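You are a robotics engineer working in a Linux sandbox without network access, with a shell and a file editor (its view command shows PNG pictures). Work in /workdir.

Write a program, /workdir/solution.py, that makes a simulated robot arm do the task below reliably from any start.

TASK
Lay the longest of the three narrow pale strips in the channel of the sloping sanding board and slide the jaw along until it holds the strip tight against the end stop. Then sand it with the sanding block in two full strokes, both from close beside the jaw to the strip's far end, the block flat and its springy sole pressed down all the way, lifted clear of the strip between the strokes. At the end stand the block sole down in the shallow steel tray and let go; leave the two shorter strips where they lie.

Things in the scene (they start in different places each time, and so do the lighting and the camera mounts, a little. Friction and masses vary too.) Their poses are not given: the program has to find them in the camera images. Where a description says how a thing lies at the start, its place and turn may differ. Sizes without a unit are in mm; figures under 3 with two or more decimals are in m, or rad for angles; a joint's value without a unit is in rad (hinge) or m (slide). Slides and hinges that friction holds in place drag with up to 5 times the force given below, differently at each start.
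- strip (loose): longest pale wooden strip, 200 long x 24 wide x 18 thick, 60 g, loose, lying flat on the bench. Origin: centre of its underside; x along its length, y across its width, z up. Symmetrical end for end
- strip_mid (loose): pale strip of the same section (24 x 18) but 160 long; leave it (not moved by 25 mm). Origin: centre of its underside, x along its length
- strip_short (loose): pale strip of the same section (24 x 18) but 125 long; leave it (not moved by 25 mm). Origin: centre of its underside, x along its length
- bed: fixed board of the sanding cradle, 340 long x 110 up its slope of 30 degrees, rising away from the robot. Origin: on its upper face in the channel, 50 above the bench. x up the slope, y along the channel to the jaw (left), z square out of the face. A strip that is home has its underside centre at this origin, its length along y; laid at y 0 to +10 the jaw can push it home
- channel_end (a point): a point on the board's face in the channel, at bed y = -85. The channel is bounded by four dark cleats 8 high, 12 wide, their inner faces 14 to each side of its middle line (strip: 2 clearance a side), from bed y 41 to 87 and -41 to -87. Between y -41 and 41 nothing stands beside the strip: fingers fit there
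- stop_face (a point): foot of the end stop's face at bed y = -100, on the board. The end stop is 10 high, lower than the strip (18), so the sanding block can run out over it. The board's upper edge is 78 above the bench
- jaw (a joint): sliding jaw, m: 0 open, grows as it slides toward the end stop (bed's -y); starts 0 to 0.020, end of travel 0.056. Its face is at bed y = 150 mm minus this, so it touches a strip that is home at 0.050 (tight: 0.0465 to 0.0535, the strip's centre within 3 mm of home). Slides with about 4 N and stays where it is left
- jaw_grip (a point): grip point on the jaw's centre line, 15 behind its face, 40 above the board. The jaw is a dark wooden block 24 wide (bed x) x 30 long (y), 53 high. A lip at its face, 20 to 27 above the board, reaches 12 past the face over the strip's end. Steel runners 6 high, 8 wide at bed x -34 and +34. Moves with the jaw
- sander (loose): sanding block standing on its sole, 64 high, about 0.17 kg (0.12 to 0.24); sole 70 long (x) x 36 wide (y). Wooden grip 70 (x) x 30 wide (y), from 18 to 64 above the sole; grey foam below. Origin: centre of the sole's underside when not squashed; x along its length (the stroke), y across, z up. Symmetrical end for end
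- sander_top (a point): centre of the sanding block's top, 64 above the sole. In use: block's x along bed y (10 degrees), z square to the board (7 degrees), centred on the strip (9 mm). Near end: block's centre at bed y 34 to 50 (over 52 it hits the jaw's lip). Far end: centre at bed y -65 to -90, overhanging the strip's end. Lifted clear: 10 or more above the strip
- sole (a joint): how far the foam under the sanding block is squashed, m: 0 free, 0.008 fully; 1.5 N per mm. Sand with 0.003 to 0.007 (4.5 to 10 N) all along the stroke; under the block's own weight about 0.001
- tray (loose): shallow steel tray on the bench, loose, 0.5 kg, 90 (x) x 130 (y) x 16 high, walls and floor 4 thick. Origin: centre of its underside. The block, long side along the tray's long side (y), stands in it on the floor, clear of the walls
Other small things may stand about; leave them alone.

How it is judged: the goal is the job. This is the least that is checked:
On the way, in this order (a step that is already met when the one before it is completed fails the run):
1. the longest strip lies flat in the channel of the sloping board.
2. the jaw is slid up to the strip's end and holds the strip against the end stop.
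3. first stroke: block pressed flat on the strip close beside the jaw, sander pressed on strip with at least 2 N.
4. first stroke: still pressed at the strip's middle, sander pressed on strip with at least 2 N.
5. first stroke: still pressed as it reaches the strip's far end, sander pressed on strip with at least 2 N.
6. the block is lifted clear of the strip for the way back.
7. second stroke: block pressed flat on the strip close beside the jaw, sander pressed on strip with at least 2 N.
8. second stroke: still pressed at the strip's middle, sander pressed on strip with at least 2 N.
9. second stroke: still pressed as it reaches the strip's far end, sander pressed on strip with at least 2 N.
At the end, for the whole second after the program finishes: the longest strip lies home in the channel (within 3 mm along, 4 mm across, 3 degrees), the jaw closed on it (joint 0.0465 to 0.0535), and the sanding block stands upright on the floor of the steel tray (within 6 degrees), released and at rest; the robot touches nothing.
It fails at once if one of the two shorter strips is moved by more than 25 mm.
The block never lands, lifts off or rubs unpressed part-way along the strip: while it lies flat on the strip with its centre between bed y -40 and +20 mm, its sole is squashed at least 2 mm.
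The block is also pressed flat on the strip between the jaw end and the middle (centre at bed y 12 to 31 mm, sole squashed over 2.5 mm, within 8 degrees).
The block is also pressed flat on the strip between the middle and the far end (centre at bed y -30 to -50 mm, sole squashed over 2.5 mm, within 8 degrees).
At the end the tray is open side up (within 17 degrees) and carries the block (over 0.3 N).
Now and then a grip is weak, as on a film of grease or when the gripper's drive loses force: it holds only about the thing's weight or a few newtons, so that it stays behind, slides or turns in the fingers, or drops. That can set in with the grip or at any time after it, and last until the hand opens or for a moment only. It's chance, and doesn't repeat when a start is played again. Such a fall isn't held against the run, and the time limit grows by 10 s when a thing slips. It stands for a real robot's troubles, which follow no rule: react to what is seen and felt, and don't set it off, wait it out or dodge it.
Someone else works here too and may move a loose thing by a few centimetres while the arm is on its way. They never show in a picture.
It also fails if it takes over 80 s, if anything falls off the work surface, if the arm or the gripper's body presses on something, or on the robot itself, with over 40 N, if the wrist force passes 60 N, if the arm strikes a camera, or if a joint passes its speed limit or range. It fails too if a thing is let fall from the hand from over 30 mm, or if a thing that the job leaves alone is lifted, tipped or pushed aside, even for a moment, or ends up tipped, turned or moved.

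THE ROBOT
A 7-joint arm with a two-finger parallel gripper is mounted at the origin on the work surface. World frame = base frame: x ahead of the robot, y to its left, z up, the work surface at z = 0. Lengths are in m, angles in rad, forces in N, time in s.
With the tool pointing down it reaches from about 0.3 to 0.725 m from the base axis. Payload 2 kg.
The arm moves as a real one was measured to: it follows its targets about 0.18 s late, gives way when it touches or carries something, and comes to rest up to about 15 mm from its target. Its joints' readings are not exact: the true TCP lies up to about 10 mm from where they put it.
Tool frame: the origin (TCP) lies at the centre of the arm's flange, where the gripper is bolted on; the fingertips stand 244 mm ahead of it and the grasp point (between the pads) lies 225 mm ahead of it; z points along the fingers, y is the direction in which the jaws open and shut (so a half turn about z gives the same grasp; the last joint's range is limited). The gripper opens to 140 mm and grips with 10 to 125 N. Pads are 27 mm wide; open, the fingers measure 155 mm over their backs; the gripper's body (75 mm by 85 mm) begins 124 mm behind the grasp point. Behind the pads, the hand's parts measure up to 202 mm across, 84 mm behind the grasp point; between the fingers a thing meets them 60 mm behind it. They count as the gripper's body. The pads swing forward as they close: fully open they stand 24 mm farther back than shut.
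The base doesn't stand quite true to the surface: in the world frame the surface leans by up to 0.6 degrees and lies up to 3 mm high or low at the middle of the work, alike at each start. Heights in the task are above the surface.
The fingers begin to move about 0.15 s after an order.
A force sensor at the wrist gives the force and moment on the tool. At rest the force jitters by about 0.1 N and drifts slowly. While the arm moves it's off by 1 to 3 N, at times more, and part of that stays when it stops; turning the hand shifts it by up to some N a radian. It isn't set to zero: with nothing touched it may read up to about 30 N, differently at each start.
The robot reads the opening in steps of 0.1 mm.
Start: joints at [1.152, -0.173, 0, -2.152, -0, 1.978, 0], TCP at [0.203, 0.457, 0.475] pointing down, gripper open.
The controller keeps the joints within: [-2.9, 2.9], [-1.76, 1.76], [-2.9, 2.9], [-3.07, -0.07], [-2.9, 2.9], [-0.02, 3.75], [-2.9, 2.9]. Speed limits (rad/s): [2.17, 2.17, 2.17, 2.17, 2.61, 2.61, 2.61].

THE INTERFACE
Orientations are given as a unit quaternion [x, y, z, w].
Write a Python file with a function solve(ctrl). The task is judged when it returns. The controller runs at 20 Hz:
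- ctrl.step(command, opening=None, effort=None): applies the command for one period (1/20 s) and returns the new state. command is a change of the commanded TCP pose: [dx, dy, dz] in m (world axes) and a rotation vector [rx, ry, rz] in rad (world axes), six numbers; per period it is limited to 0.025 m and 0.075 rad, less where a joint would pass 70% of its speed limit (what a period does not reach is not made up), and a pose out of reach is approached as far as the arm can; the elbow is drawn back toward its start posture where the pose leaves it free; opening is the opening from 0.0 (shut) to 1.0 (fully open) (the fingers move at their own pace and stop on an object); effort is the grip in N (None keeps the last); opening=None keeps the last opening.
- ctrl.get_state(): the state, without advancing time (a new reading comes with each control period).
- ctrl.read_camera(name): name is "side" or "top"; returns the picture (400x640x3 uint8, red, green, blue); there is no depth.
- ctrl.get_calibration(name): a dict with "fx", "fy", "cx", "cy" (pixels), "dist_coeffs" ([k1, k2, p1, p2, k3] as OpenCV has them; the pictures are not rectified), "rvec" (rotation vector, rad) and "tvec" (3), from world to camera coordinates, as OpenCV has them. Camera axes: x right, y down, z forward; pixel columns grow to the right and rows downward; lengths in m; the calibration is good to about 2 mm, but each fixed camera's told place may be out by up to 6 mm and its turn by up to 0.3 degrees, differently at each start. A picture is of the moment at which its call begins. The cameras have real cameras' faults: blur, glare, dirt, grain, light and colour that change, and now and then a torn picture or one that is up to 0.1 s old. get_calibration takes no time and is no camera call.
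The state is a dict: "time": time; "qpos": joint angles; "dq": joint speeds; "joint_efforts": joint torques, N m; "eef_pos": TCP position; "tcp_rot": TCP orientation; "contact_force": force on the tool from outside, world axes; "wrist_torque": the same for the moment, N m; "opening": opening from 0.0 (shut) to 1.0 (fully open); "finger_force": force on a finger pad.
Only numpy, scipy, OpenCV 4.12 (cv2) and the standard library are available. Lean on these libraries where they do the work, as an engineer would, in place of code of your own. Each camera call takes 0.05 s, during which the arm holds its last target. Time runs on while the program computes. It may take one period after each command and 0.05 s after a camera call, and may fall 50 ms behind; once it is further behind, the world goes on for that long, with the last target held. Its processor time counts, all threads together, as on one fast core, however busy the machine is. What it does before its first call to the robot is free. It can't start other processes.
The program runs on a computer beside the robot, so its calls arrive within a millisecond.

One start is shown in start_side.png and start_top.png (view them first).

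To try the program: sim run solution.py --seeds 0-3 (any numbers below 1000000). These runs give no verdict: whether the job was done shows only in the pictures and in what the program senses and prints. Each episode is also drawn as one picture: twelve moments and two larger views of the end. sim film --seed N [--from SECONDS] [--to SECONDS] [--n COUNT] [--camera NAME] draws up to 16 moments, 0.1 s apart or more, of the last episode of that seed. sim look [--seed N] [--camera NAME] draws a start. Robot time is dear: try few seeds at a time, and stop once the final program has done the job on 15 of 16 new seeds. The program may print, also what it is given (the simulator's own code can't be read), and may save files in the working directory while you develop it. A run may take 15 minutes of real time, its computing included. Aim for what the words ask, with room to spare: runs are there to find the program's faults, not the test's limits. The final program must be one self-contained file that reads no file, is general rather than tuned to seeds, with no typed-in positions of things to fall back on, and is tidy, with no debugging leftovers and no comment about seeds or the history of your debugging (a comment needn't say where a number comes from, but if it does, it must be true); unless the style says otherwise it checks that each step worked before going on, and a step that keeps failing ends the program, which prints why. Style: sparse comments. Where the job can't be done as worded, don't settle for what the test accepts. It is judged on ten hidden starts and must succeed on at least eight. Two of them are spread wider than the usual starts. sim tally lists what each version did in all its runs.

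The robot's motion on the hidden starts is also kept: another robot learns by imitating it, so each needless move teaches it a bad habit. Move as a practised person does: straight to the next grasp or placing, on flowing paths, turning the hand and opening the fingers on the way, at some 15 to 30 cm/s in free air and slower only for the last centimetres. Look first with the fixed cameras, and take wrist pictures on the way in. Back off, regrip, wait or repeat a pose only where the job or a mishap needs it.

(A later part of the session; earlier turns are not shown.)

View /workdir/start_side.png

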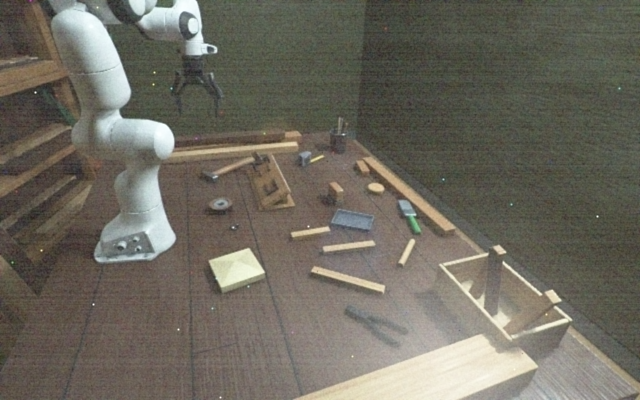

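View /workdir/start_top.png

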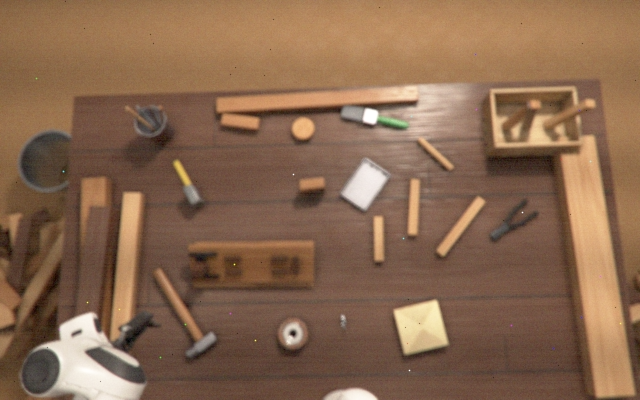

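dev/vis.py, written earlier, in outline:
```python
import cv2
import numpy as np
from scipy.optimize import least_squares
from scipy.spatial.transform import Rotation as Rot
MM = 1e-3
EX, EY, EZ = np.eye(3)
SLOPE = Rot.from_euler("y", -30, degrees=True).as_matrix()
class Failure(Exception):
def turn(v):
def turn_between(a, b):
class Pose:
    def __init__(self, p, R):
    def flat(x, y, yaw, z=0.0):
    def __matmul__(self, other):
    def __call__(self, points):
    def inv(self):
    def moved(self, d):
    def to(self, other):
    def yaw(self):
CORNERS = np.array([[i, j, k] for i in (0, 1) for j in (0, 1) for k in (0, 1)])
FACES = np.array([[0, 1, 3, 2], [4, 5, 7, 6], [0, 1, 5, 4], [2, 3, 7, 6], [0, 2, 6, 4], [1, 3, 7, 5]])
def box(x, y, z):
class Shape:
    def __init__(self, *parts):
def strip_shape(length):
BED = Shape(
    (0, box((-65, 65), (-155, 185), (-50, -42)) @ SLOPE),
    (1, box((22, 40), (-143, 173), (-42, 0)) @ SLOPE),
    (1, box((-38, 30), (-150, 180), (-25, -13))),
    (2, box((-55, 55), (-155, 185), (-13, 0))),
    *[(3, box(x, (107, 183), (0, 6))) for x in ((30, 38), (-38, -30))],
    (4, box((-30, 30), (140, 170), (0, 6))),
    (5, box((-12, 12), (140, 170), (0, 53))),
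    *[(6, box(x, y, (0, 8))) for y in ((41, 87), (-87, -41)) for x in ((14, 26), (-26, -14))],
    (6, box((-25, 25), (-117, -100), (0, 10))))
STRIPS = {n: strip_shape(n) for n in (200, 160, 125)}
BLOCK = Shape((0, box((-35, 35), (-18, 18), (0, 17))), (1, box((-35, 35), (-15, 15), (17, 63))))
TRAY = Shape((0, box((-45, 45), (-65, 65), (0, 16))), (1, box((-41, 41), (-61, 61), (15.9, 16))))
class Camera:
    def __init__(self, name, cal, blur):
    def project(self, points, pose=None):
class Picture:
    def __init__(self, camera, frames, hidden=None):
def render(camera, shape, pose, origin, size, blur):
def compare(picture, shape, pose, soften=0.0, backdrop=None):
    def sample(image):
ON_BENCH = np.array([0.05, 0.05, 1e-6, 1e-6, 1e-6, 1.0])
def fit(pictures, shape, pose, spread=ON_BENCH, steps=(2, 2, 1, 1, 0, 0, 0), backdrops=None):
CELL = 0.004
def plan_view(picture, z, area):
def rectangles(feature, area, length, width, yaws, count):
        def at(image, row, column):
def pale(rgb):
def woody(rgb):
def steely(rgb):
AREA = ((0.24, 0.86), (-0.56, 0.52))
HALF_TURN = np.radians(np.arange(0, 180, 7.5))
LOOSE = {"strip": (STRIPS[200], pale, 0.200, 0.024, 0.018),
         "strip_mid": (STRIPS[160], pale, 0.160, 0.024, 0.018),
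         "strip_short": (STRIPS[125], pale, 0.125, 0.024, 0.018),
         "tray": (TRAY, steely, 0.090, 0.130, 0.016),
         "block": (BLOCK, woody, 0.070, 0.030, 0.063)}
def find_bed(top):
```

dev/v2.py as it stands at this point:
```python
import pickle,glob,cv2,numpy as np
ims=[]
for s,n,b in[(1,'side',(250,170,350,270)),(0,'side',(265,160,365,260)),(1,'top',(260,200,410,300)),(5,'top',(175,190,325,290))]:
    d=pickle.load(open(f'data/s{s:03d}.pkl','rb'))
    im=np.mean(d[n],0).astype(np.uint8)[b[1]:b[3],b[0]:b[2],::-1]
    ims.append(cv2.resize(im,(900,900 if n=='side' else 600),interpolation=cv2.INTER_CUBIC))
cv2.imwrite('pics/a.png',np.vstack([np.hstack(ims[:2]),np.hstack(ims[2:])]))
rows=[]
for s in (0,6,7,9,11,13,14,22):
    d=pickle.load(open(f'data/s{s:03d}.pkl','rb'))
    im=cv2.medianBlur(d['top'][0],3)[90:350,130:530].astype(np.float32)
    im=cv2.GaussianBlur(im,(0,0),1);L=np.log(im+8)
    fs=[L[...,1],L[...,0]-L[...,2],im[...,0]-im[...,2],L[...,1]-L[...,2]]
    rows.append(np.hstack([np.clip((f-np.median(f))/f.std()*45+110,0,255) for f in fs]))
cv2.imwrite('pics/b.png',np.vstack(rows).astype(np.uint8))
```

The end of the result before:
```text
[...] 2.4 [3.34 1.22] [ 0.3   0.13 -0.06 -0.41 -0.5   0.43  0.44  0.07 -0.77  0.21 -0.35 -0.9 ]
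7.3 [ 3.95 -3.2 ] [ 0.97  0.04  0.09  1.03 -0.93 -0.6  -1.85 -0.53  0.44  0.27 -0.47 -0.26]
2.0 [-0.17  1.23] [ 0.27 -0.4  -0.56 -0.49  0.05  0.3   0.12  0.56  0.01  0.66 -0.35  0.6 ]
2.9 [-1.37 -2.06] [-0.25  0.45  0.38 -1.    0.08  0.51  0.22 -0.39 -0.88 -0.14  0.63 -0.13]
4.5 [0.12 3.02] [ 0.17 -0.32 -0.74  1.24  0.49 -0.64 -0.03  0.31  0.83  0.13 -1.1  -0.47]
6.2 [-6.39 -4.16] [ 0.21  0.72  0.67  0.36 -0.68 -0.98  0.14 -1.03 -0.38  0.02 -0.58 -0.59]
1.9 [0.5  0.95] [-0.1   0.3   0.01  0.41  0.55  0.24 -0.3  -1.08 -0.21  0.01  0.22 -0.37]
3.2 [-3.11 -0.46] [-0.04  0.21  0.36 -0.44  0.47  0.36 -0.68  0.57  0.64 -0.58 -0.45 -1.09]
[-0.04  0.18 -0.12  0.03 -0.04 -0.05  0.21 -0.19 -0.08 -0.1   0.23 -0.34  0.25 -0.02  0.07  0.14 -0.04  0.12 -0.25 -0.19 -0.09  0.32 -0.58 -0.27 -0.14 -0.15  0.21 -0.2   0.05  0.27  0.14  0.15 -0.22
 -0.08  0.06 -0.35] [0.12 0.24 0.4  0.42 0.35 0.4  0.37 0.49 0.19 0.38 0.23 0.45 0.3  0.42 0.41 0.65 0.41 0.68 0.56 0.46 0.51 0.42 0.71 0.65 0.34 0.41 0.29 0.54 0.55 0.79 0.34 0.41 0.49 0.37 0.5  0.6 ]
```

```bash
cd /workdir; cat >> dev/vis.py <<'E'


def survey(top, side):
    """Find everything, and correct both cameras' poses so that their pictures agree."""
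    bed, score = find_bed(top)
    bed, _ = fit([top], BED, bed, steps=(1, 0, 0, 0))
    bed_side, _ = fit([side], BED, bed, SLIDE, steps=(2, 2, 2, 1, 1))
    bed_side, match = fit([side], BED, bed_side, steps=(0, 0, 0))
    if not (score > 0.25 and match[0] > 0.45):
        raise Failure("the sanding board is not seen")
    poses = {"bed": bed}
    marks = [(bed(p), bed_side(p), 0.12) for p in ([0, -0.07, 0], [0, 0.07, 0])]
    for name, (shape, *_, height) in LOOSE.items():
        pose, score = find_loose(top, name)
        if not score > 0.8:
            raise Failure(f"the {name} is not seen")
        side.hidden[:] = 0
        if pose.p[1] > bed.p[1] - 0.1:
            hide(side, bed_side(BED.points[:32]), 1)
        other, match = fit([side], shape, Pose(pose.p + bed_side.p - bed.p, pose.R), SLIDE, (2, 1, 1, 0, 0))
        poses[name] = pose
        if match[0] > 0.7:
            marks.append((pose(0.6 * height * EZ), other(0.6 * height * EZ), 0.3 if height == 0.018 else 0.6))
    side.hidden[:] = 0
    cameras = top.camera, side.camera
    *points, noise = map(np.array, zip(*marks))
    seen = [c.project(p) for c, p in zip(cameras, points)]

    def mounts(x):
        return [c.pose.moved(d * np.repeat([0.003, 0.0025], 3)) for c, d in zip(cameras, x[:12].reshape(2, 6))]

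    def misfit(x):
        true = points[0] + np.c_[x[15:].reshape(-1, 2), x[12] + 2 * (points[0] - bed.p)[:, :2] @ x[13:15]] * 0.002
        errors = [(c.project(true, m) - s) / noise[:, None] for c, m, s in zip(cameras, mounts(x), seen)]
        return np.r_[np.ravel(errors), x[:15]]

    x = least_squares(misfit, np.zeros(15 + 2 * len(marks)), loss="soft_l1", f_scale=2, ftol=1e-3).x
    change = mounts(x)[0] @ top.camera.pose.inv()
    top.camera.pose, side.camera.pose = mounts(x)
    for name, pose in poses.items():
        p = change(pose.p)
        level = (x[12] + 2 * (p - bed.p)[:2] @ x[13:15]) * 0.002 + pose.p[2]
        ray = p - top.camera.pose.p
        poses[name] = Pose(p + ray * (level - p[2]) / ray[2], turn(change.yaw * EZ) @ pose.R)
    poses["bed"], _ = fit([top, side], BED, poses["bed"], [0.01, 0.01, 0.003, 0.005, 0.005, 0.05], (0, 0))
    return poses
E
sed -i 's/^ON_BENCH = .*/&\nSLIDE = np.array([0.02, 0.02, 1e-6, 1e-6, 1e-6, 1e-4])/' dev/vis.py
cat > dev/x1_body.py <<'E'

import pickle,time
def solve(ctrl):
    cal={n:ctrl.get_calibration(n) for n in('top','side')}
    cams={n:Camera(n,cal[n],b) for n,b in(('top',1.4),('side',1.0))}
    fr={n:[] for n in cams}
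    for i in range(3):
        for n in cams: fr[n].append(ctrl.read_camera(n))
    P=survey(*[Picture(cams[n],fr[n]) for n in cams])
    st=ctrl.get_state();print('t',st['time'])
    GR=Pose([0,0,.225],np.eye(3))
    cmd=Pose(st['eef_pos'],Rot.from_quat(st['tcp_rot']).as_matrix())
    cur=cmd@GR;log=[];shots=[];bias=np.zeros(6)
    def tick(g,op=None,ef=None,k=0):
        nonlocal cmd,st,bias
        tgt=g.moved(bias)@GR.inv();d=cmd.to(tgt);cmd=tgt
        st=ctrl.step(d,op,ef)
        m=Pose(st['eef_pos'],Rot.from_quat(st['tcp_rot']).as_matrix())@GR
        bias=bias+k*m.to(g)
        log.append((st,np.r_[cmd.p,Rot.from_matrix(cmd.R).as_quat()],np.r_[g.p,Rot.from_matrix(g.R).as_quat()]))
    def go(g,T,op=None,hold=0,k=0):
        nonlocal cur
        d=cur.to(g);n=int(T*20)
        for i in range(1,n+1):
            s=i/n;tick(cur.moved(d*(10*s**3-15*s**4+6*s**5)),op)
        cur=g
        for i in range(hold):tick(g,k=k if i>8 else 0)
    def shot(tag):shots.append((tag,ctrl.get_state(),{n:[ctrl.read_camera(n) for _ in range(2)] for n in cams}))
    D=np.diag([1.,-1,-1]);s=P['strip'];yaw=s.yaw%np.pi
    if yaw>2.2:yaw-=np.pi
    G=lambda z:Pose(s.p+[0,0,z],turn(yaw*EZ)@D)
    go(G(.14),3.5,.45,30,.15);shot('above')
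    go(G(.06),1,None,20,.15);shot('low')
    f0=st['contact_force'].copy();z=.06
    while z>0 and (st['contact_force']-f0)[2]<5: z-=.001;tick(G(z))
    m=Pose(st['eef_pos'],Rot.from_quat(st['tcp_rot']).as_matrix())@GR
    print('touch',z,m.p-s.p);cur=G(z);go(G(m.p[2]-s.p[2]+.005),.4,None,10)
    for i in range(25):tick(cur,0,40)
    shot('grasp');print(st['opening']*140,st['finger_force'])
    go(G(.17),1.2,None,20,.15);shot('lift')
    B=lambda y,z:P['bed']@Pose([0,y,z],turn(np.pi/2*EZ)@D)
    go(B(.005,.11),2.5,None,25,.15);shot('b1')
    go(B(.005,.05),1,None,25,.15);shot('b2')
    go(B(-.06,.05),1.5,None,15);go(B(.005,.05),1.5,None,15)
    for i in range(30):tick(B(.005,.05).moved(np.r_[P['bed'].R[:,0]*.0002*i,0,0,0]))
    for i in range(40):tick(B(.005,.05).moved(np.r_[P['bed'].R[:,0]*.0002*(30-i),0,0,0]))
    pickle.dump(dict(log=log,shots=shots,cal=cal,fr=fr),open('data/x1_%d.pkl'%time.time_ns(),'wb'))
E
cat dev/vis.py dev/x1_body.py > dev/x1.py; sim run dev/x1.py --seeds 2-3; ls data/x1* pics
```

```text
seed 2: stopped at 18.96 s: the arm or the gripper's body pressed on something with over 40 N (18.96 s, 0.57 s of it while the program computed)
  peaks (forces smoothed over 0.04 s; joint_speed as a share of its limit): {'wrist_N': 7.63, 'joint_speed': 0.75}; upsets: ['strip was moved 19 mm at 3.6 s']
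  printed:
    t 0.875
    touch 0.009999999999999953 [-0.00369137  0.00197143  0.0188465 ]
    21.9 41.93106329231641
seed 3: ran (31.16 s, 0.56 s of it while the program computed)
  peaks (forces smoothed over 0.04 s; joint_speed as a share of its limit): {'wrist_N': 6.99, 'joint_speed': 0.59}; upsets: ['strip was moved 25 mm at 3.2 s']
  printed:
    t 0.8583
    touch 0.010999999999999954 [-0.00137051  0.00072627  0.01848057]
    21.799999999999997 42.492586970329285
seed 2 drawn, picture: /workdir/pics/film_26_2.png
seed 3 drawn, picture: /workdir/pics/film_26_3.png
2 run
data/x1_1799214282314049696.pkl

pics:
a.png
b.png
film_26_2.png
film_26_3.png
look_1.png
side4.png
top4.png
```

View /workdir/pics/film_26_2.png

View /workdir/pics/film_26_3.png

```bash
cd /workdir; cat > dev/plot.py <<'E'
import cv2,numpy as np
COL=[(0,0,220),(0,160,0),(220,0,0),(0,150,200),(180,0,180),(150,150,0),(0,0,0)]
def plot(t,panels,fn,W=1800,H=240,marks=()):
    out=[]
    for title,Y,*lim in panels:
        Y=np.asarray(Y,float).reshape(len(t),-1);im=np.full((H,W,3),255,np.uint8)
        lo,hi=lim[0] if lim else (np.nanmin(Y),np.nanmax(Y)+1e-9)
        X=lambda a:((a-t[0])/(t[-1]-t[0])*(W-70)+60);Yp=lambda y:H-12-(np.clip(y,lo,hi)-lo)/(hi-lo)*(H-24)
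        stp=10**np.floor(np.log10((hi-lo)/2));stp*=1 if (hi-lo)/stp<10 else 2
        for v in np.arange(np.ceil(lo/stp)*stp,hi,stp):
            cv2.line(im,(60,int(Yp(v))),(W,int(Yp(v))),(225,)*3);cv2.putText(im,'%.3g'%round(v,8),(2,int(Yp(v))+4),0,.4,(0,0,0))
        for v in np.arange(np.ceil(t[0]),t[-1],1):
            cv2.line(im,(int(X(v)),0),(int(X(v)),H),(225,)*3);cv2.putText(im,'%d'%v,(int(X(v)),H-2),0,.4,(0,0,0))
        for k in range(Y.shape[1]):cv2.polylines(im,[np.c_[X(t),Yp(Y[:,k])].astype(np.int32)],False,COL[k],1,cv2.LINE_AA)
        cv2.putText(im,title,(70,14),0,.5,(0,0,0));im[-1]=0;out.append(im)
    cv2.imwrite(fn,np.vstack(out))
E
cat > dev/a1.py <<'E'
import sys,glob,pickle;sys.path.insert(0,'dev')
from vis import *;from plot import *
d=pickle.load(open(sorted(glob.glob('data/x1*'))[-1],'rb'));L=d['log']
g=lambda k:np.array([l[0][k] for l in L]);t=g('time')
C=np.array([l[1] for l in L]);Rm=Rot.from_quat(g('tcp_rot'));Rc=Rot.from_quat(C[:,3:])
pm=g('eef_pos')+Rm.apply([0,0,.225]);pc=C[:,:3]+Rc.apply([0,0,.225]);pr=np.array([l[2][:3] for l in L])
sh=lambda a,k:np.r_[[a[0]]*k,a[:-k]]
plot(t,[('pos',pm),('meas-cmd(-3) mm',(pm-sh(pc,3))*1e3,(-15,15)),('meas-ref(-3) mm',(pm-sh(pr,3))*1e3,(-10,10)),('rot err deg',np.degrees((Rm*Rot.from_quat(sh(C[:,3:],3)).inv()).as_rotvec())),('F',g('contact_force')-g('contact_force')[0]),('M',g('wrist_torque')-g('wrist_torque')[0]),('q',g('qpos')),('open,ff',np.c_[g('opening')*140,g('finger_force')])],'pics/a.png')
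ims=[]
for tag,st,fr in d['shots']:
    ims.append(np.vstack([cv2.resize(fr['top'][0][140:340,190:450,::-1],None,fx=2.4,fy=2.4,interpolation=cv2.INTER_CUBIC),cv2.resize(fr['side'][0][70:270,190:450,::-1],None,fx=2.4,fy=2.4,interpolation=cv2.INTER_CUBIC)]))
cv2.imwrite('pics/b.png',np.vstack([np.hstack(ims[:3]),np.hstack(ims[3:])]))
E
python3 dev/a1.py
```

View /workdir/pics/a.png

View /workdir/pics/b.png

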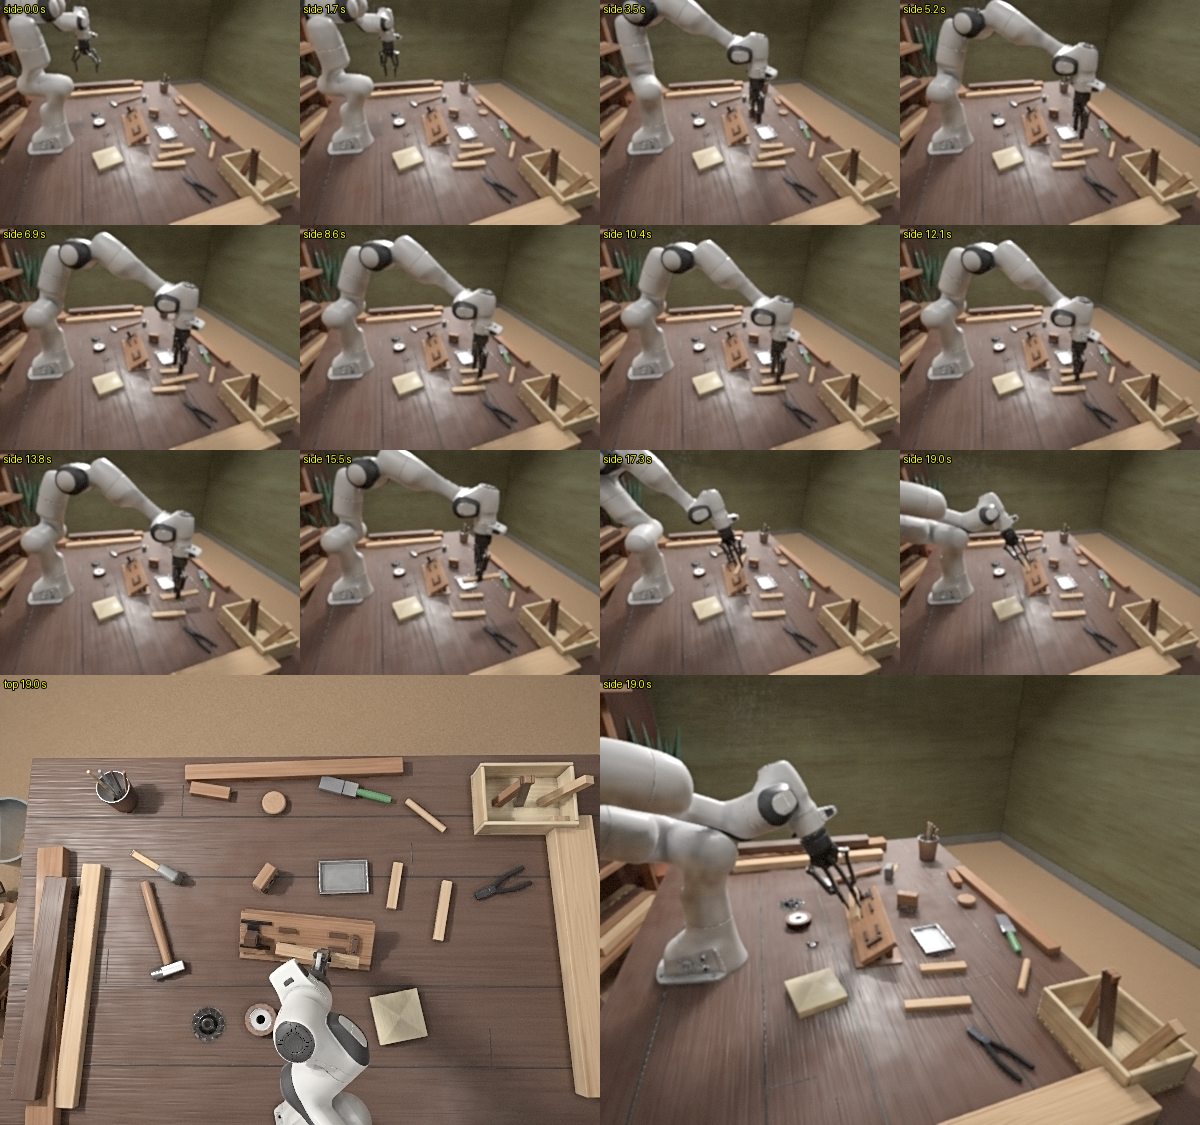

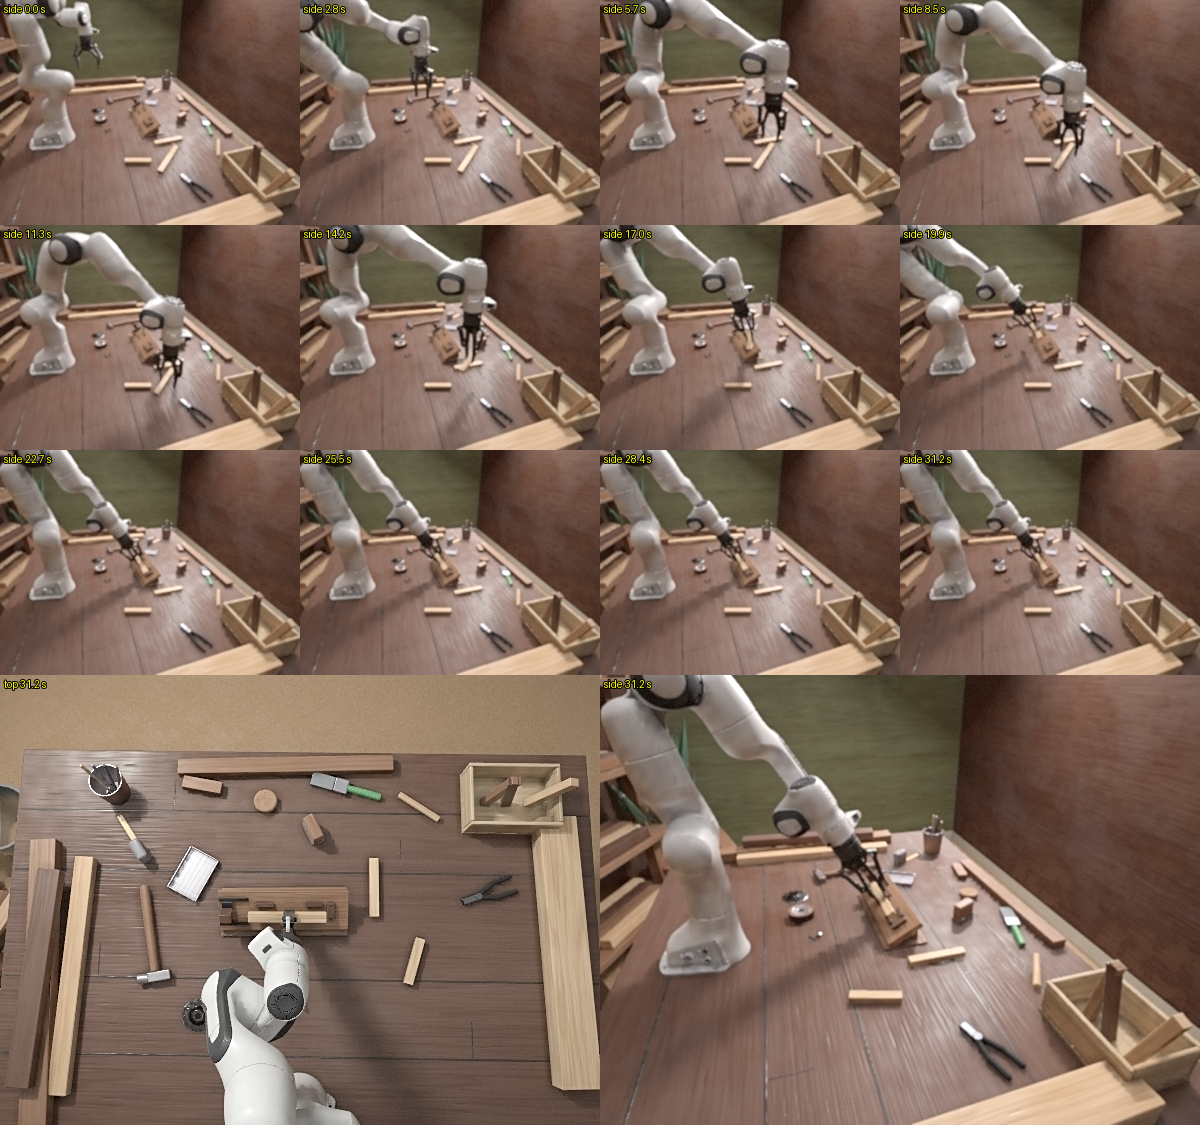

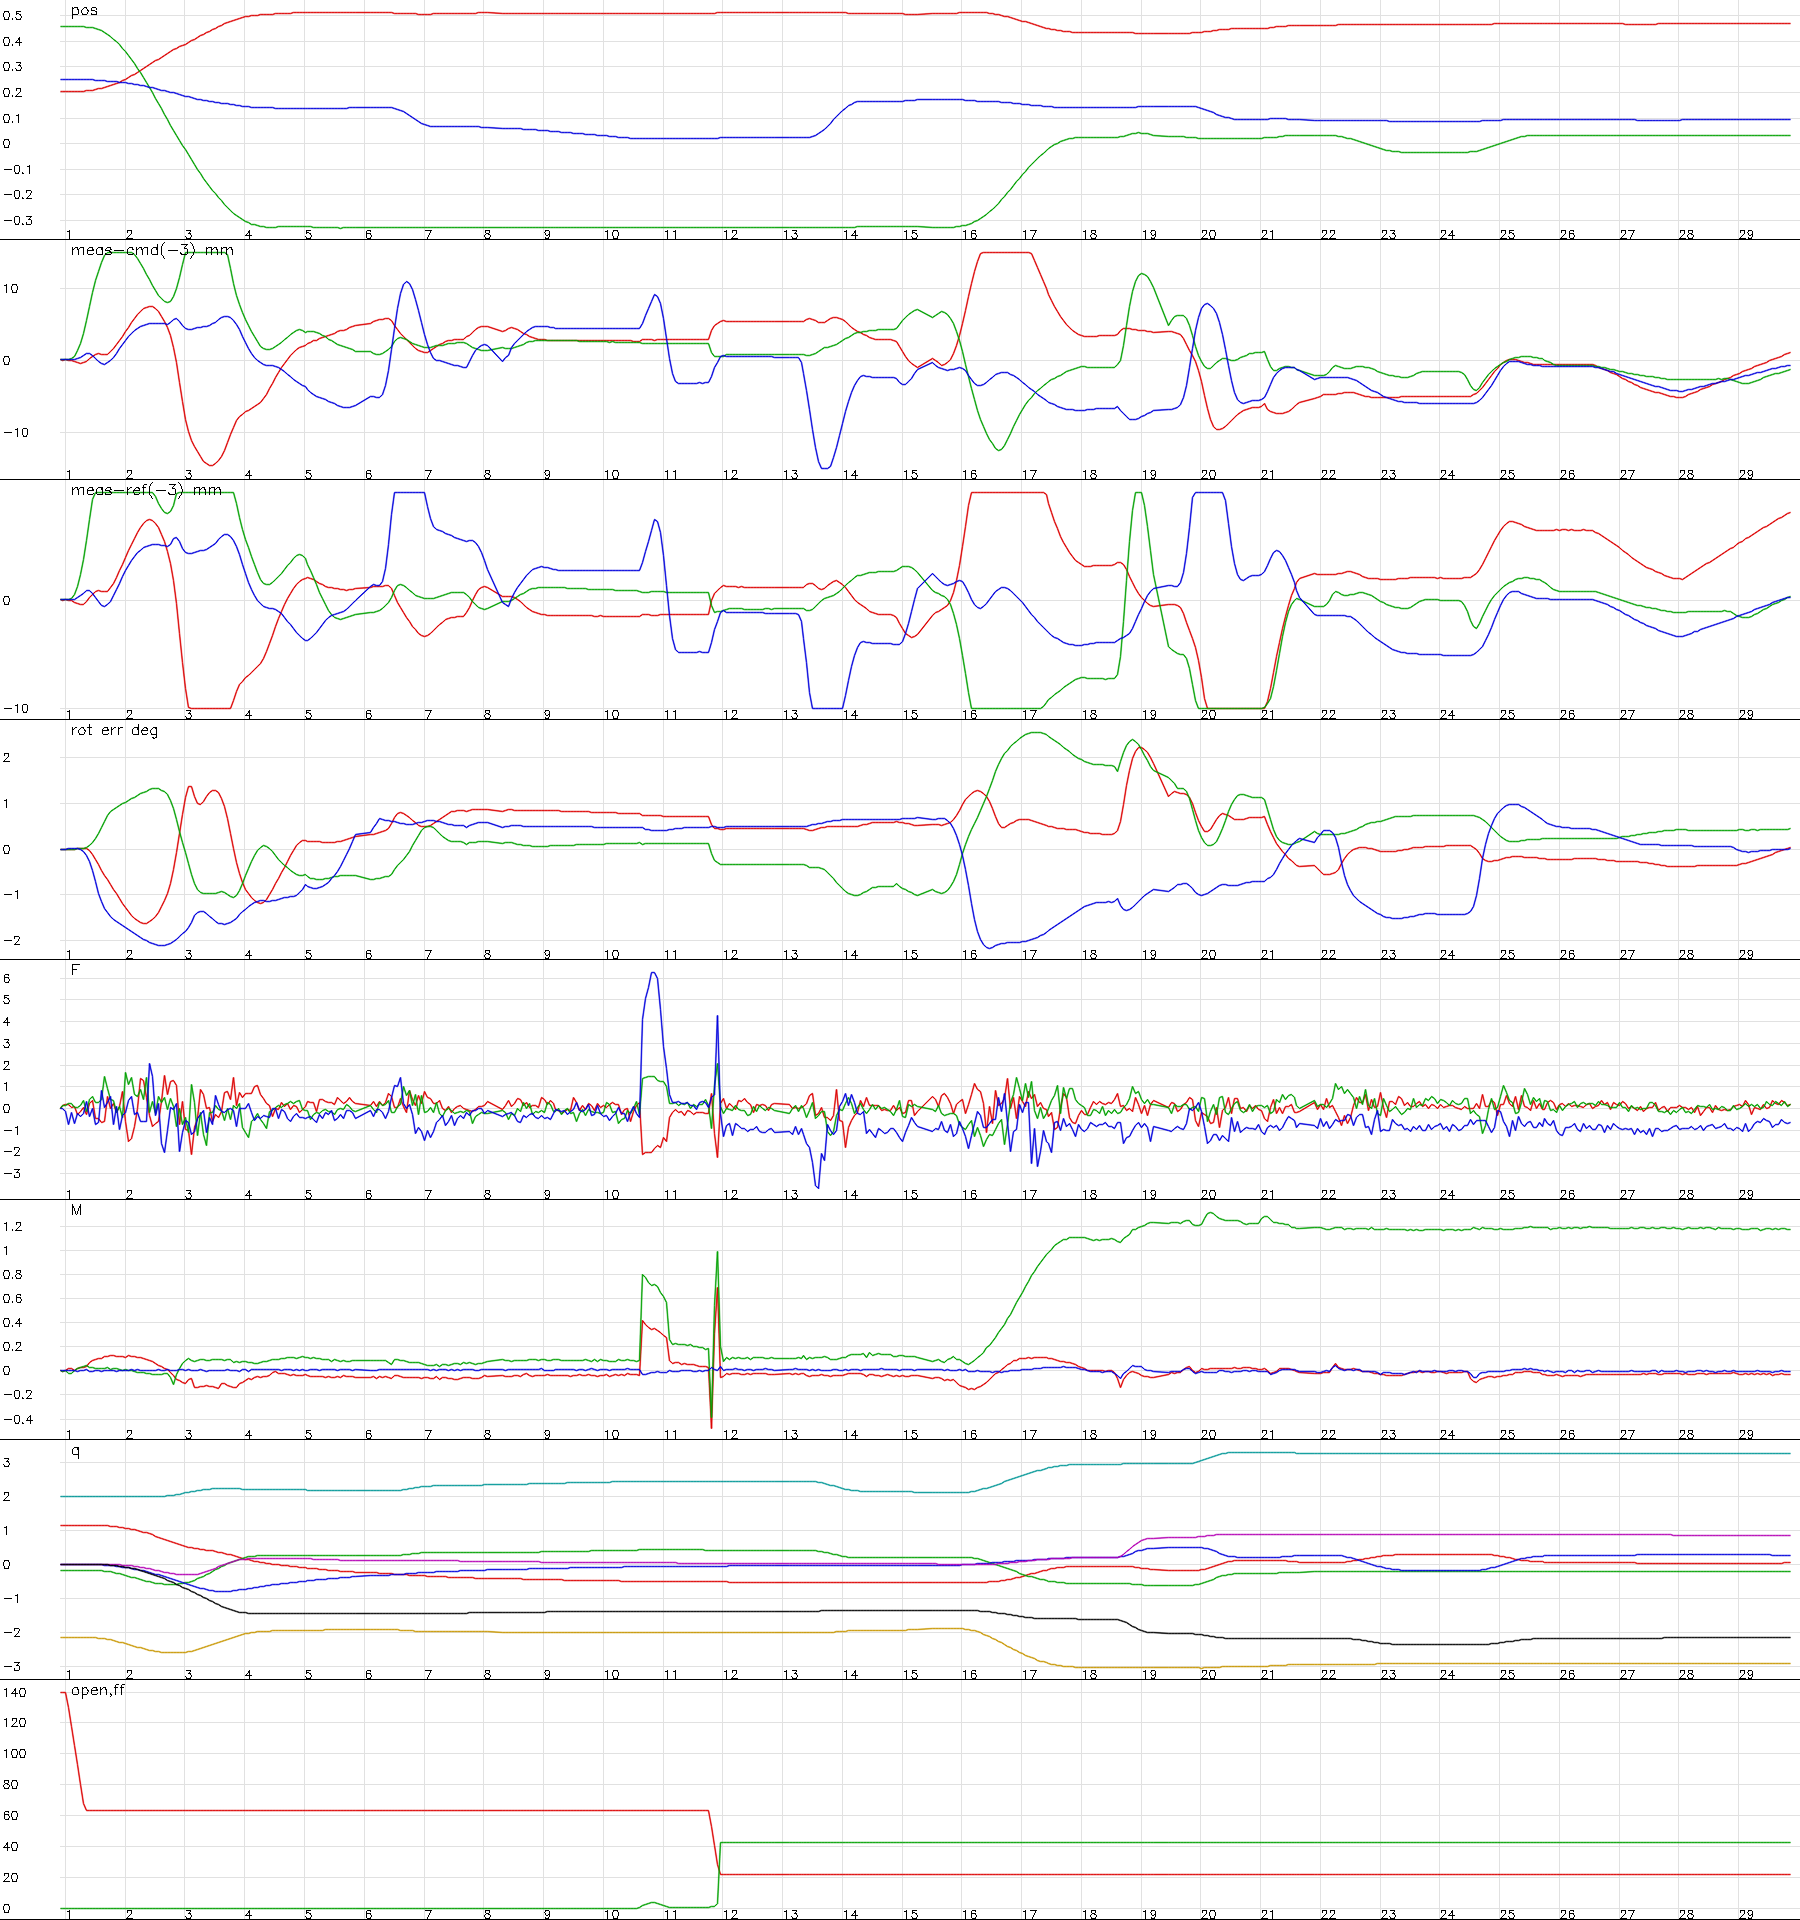

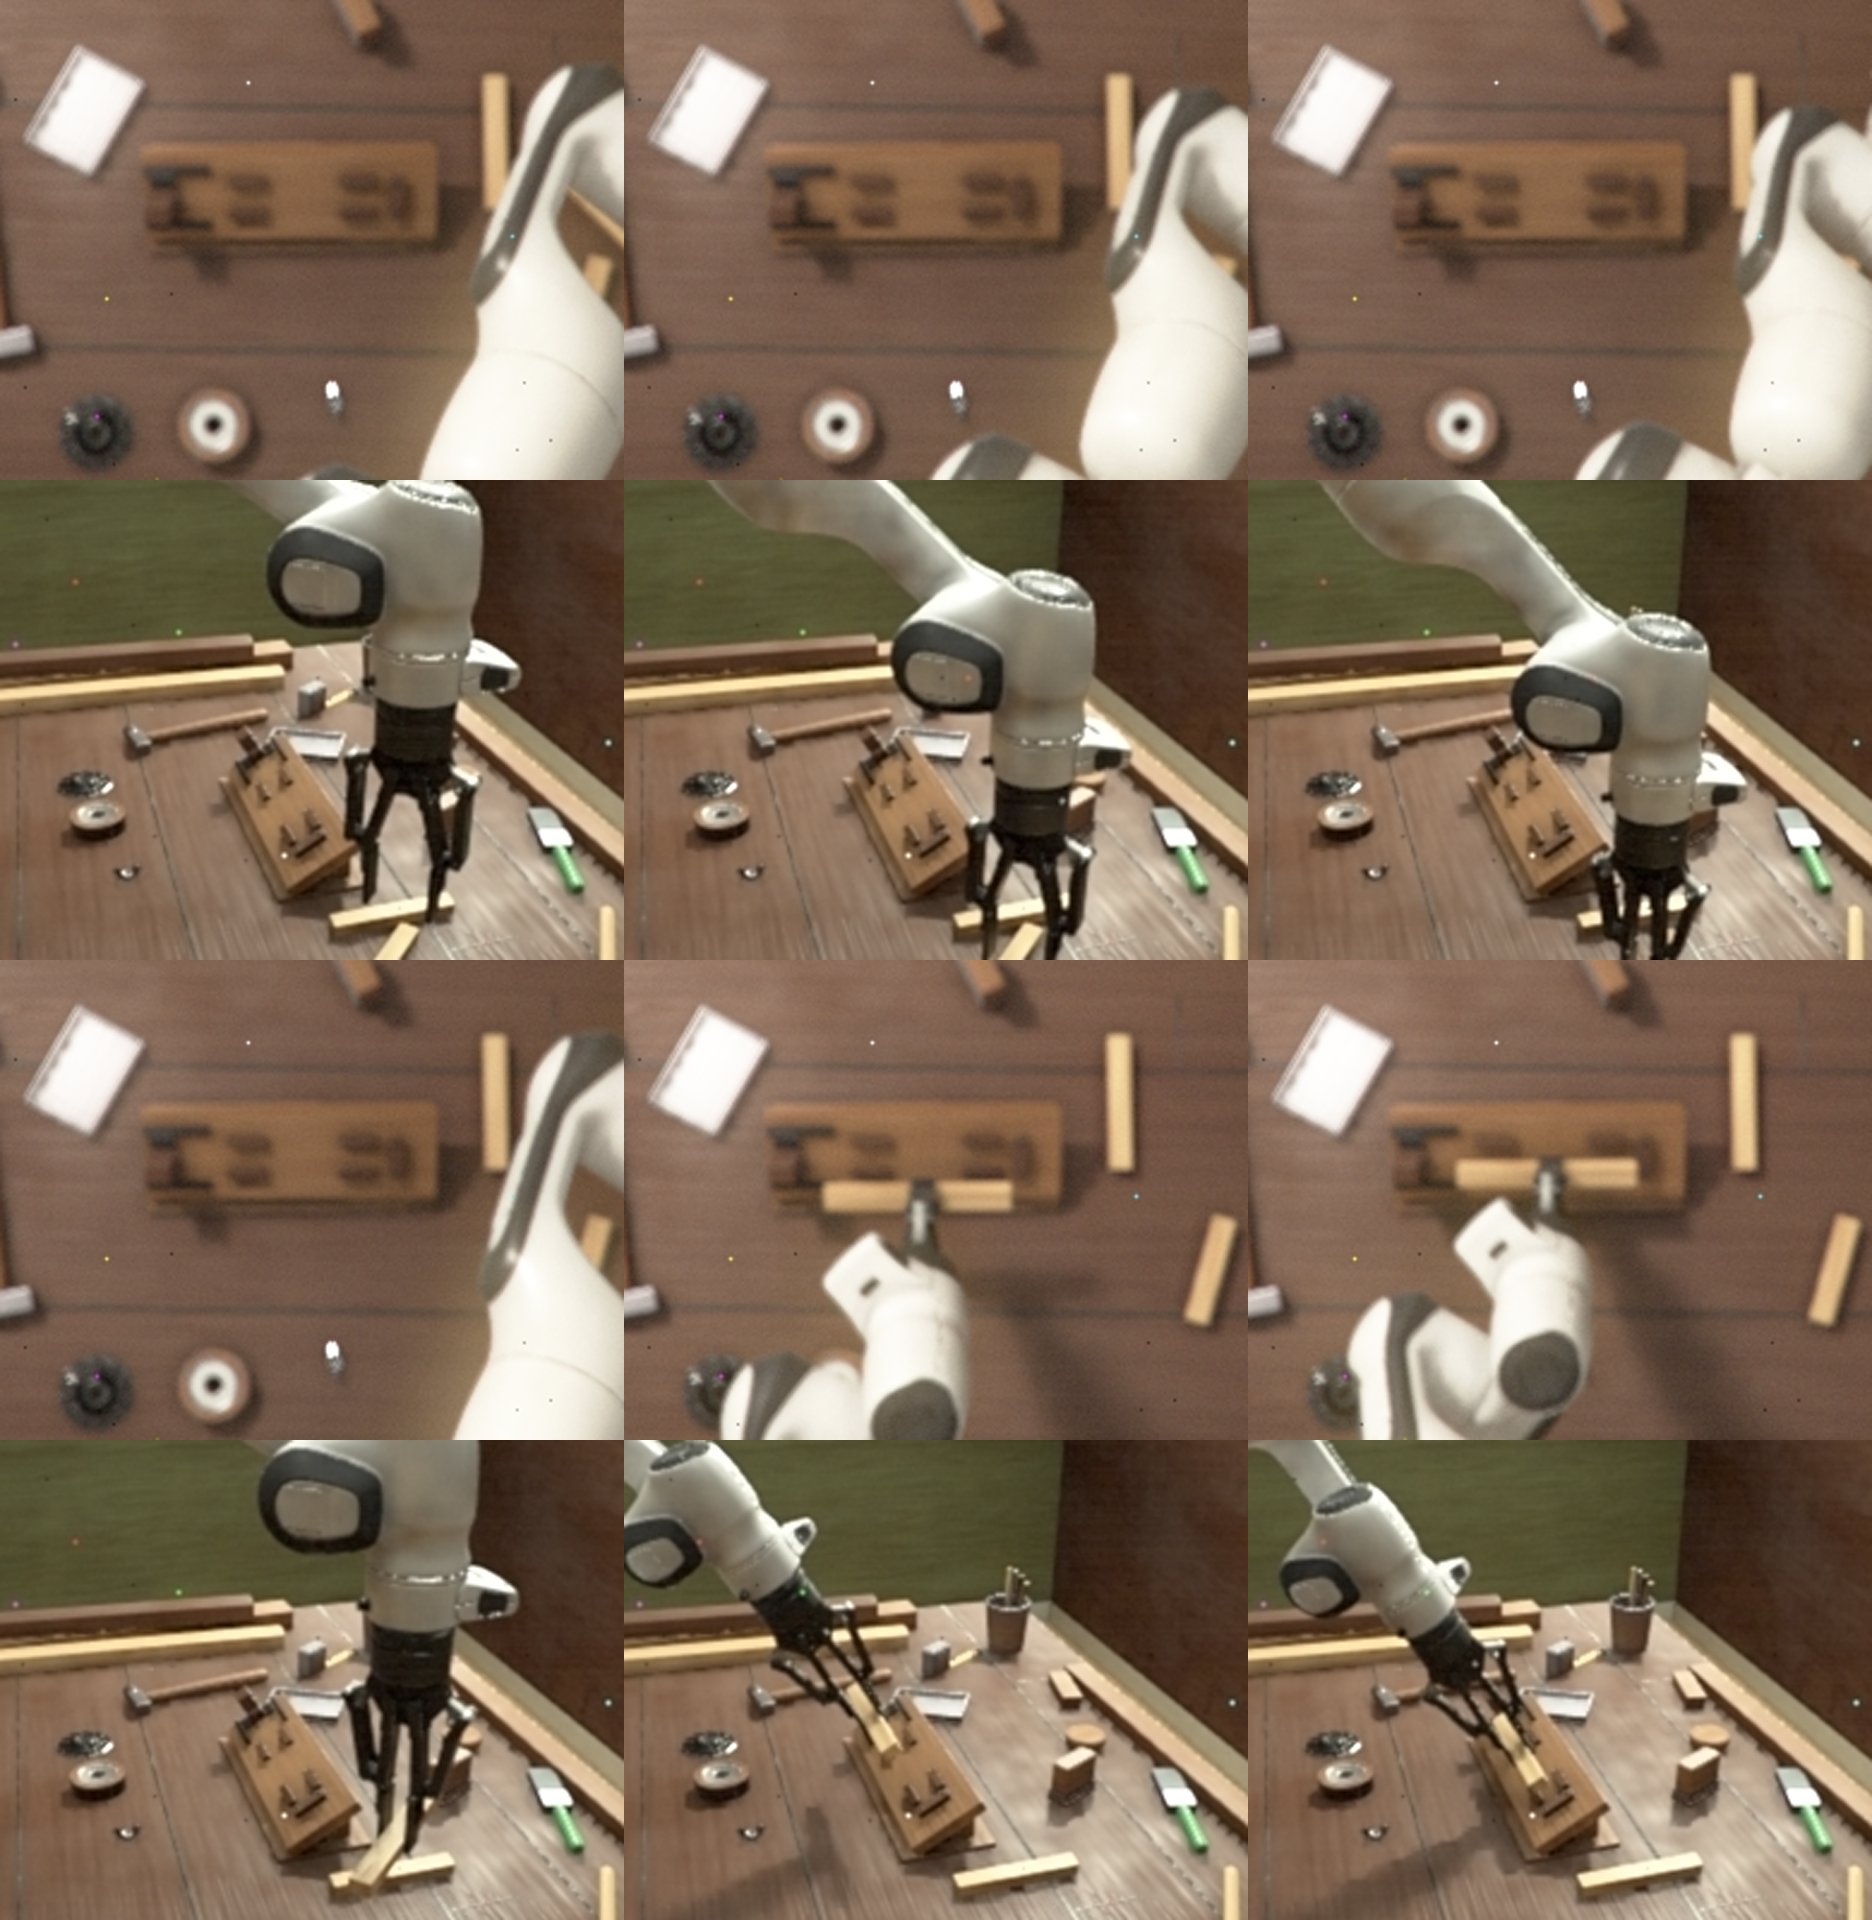

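```bash
cd /workdir; cat > dev/kin.py <<'E'
from vis import *
LINKS = [(0, 0.333, 0), (0, 0, -1), (0, 0.316, 1), (0.0825, 0, 1), (-0.0825, 0.384, -1), (0, 0, 1), (0.088, 0.107, 1)]
HOME = np.array([1.152, -0.173, 0, -2.152, 0, 1.978, 0])
def chain(q):
    T, frames = np.eye(4), []
    for (a, d, twist), angle in zip(LINKS, q):
        c, s, ct = np.cos(angle), np.sin(angle), 1 - abs(twist)
        T = T @ [[c, -s, 0, a], [s * ct, c * ct, -twist, -twist * d], [s * twist, c * twist, ct, ct * d], [0, 0, 0, 1]]
        frames.append(T)
    return np.array(frames)
def kinematics(q,reach=.225):
    F=chain(q);hand=Pose(F[6,:3,3]+reach*F[6,:3,2],F[6,:3,:3])
    return hand,np.r_[np.cross(F[:,:3,2],hand.p-F[:,:3,3]).T,F[:,:3,2].T]
E
cat > dev/a2.py <<'E'
import sys,glob,pickle;sys.path.insert(0,'dev')
from kin import *;from plot import *
np.set_printoptions(precision=4,suppress=True,linewidth=200)
d=pickle.load(open(sorted(glob.glob('data/x1*'))[-1],'rb'));L=d['log']
g=lambda k:np.array([l[0][k] for l in L]);t=g('time');Q=g('qpos');C=np.array([l[1] for l in L])
for i in(0,100,400):print(kinematics(Q[i],0)[0].to(Pose(L[i][0]['eef_pos'],Rot.from_quat(L[i][0]['tcp_rot']).as_matrix())))
n=np.searchsorted(t,17.2)
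def ik(k,its=3):
    q=Q[0].copy();out=[]
    for c in C[:n]:
        tg=Pose(c[:3],Rot.from_quat(c[3:]).as_matrix())
        for it in range(its):
            h,J=kinematics(q,0);Ji=np.linalg.pinv(J)
            q=q+Ji@h.to(tg)+(it==0)*k*(np.eye(7)-Ji@J)@(HOME-q)
        out.append(q)
    return np.array(out)
r=least_squares(lambda x:(ik(x[0])[:-3]-Q[3:n]).ravel(),[.02]);print(r.x)
qc=ik(r.x[0]);e=qc-Q[:n];dq=g('dq')[:n];tau=g('joint_efforts')[:n]
P=[]
for j in range(7):
    m=abs(dq[:,j])>.01;A=np.c_[dq[:,j],np.sign(dq[:,j]),np.ones(n),np.gradient(dq[:,j],.05)];x=np.linalg.lstsq(A[m],e[m,j],rcond=None)[0];print(j,x,(A@x-e[:,j])[m].std())
    P.append((f'j{j+1} e-T dq, dq/20',np.c_[e[:,j]-x[0]*dq[:,j],np.clip(dq[:,j]/5,-.02,.02)]))
plot(t[:n],P,'pics/a.png')
E
OPENBLAS_NUM_THREADS=1 python3 dev/a2.py
```

View /workdir/pics/a.png

```text
[-0. -0.  0.  0.  0.  0.]
[-0. -0.  0.  0. -0. -0.]
[-0. -0.  0.  0.  0.  0.]
[0.0463]
0 [0.5141 0.1075 0.3936 0.0714] 0.08439374630616056
1 [0.2658 0.0183 0.0038 0.0016] 0.03423951560037696
2 [ 0.4571 -0.1795 -0.1821 -0.127 ] 0.12360909743281401
3 [ 0.2363  0.0192 -0.0031  0.0227] 0.012782951425528223
4 [ 0.7131 -0.2204 -0.0768 -0.0313] 0.13018704271753842
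5 [ 0.1597  0.0198 -0.0118  0.0227] 0.01212053794203082
6 [ 0.2751 -0.085  -0.0105 -0.0072] 0.1095617225991865
```

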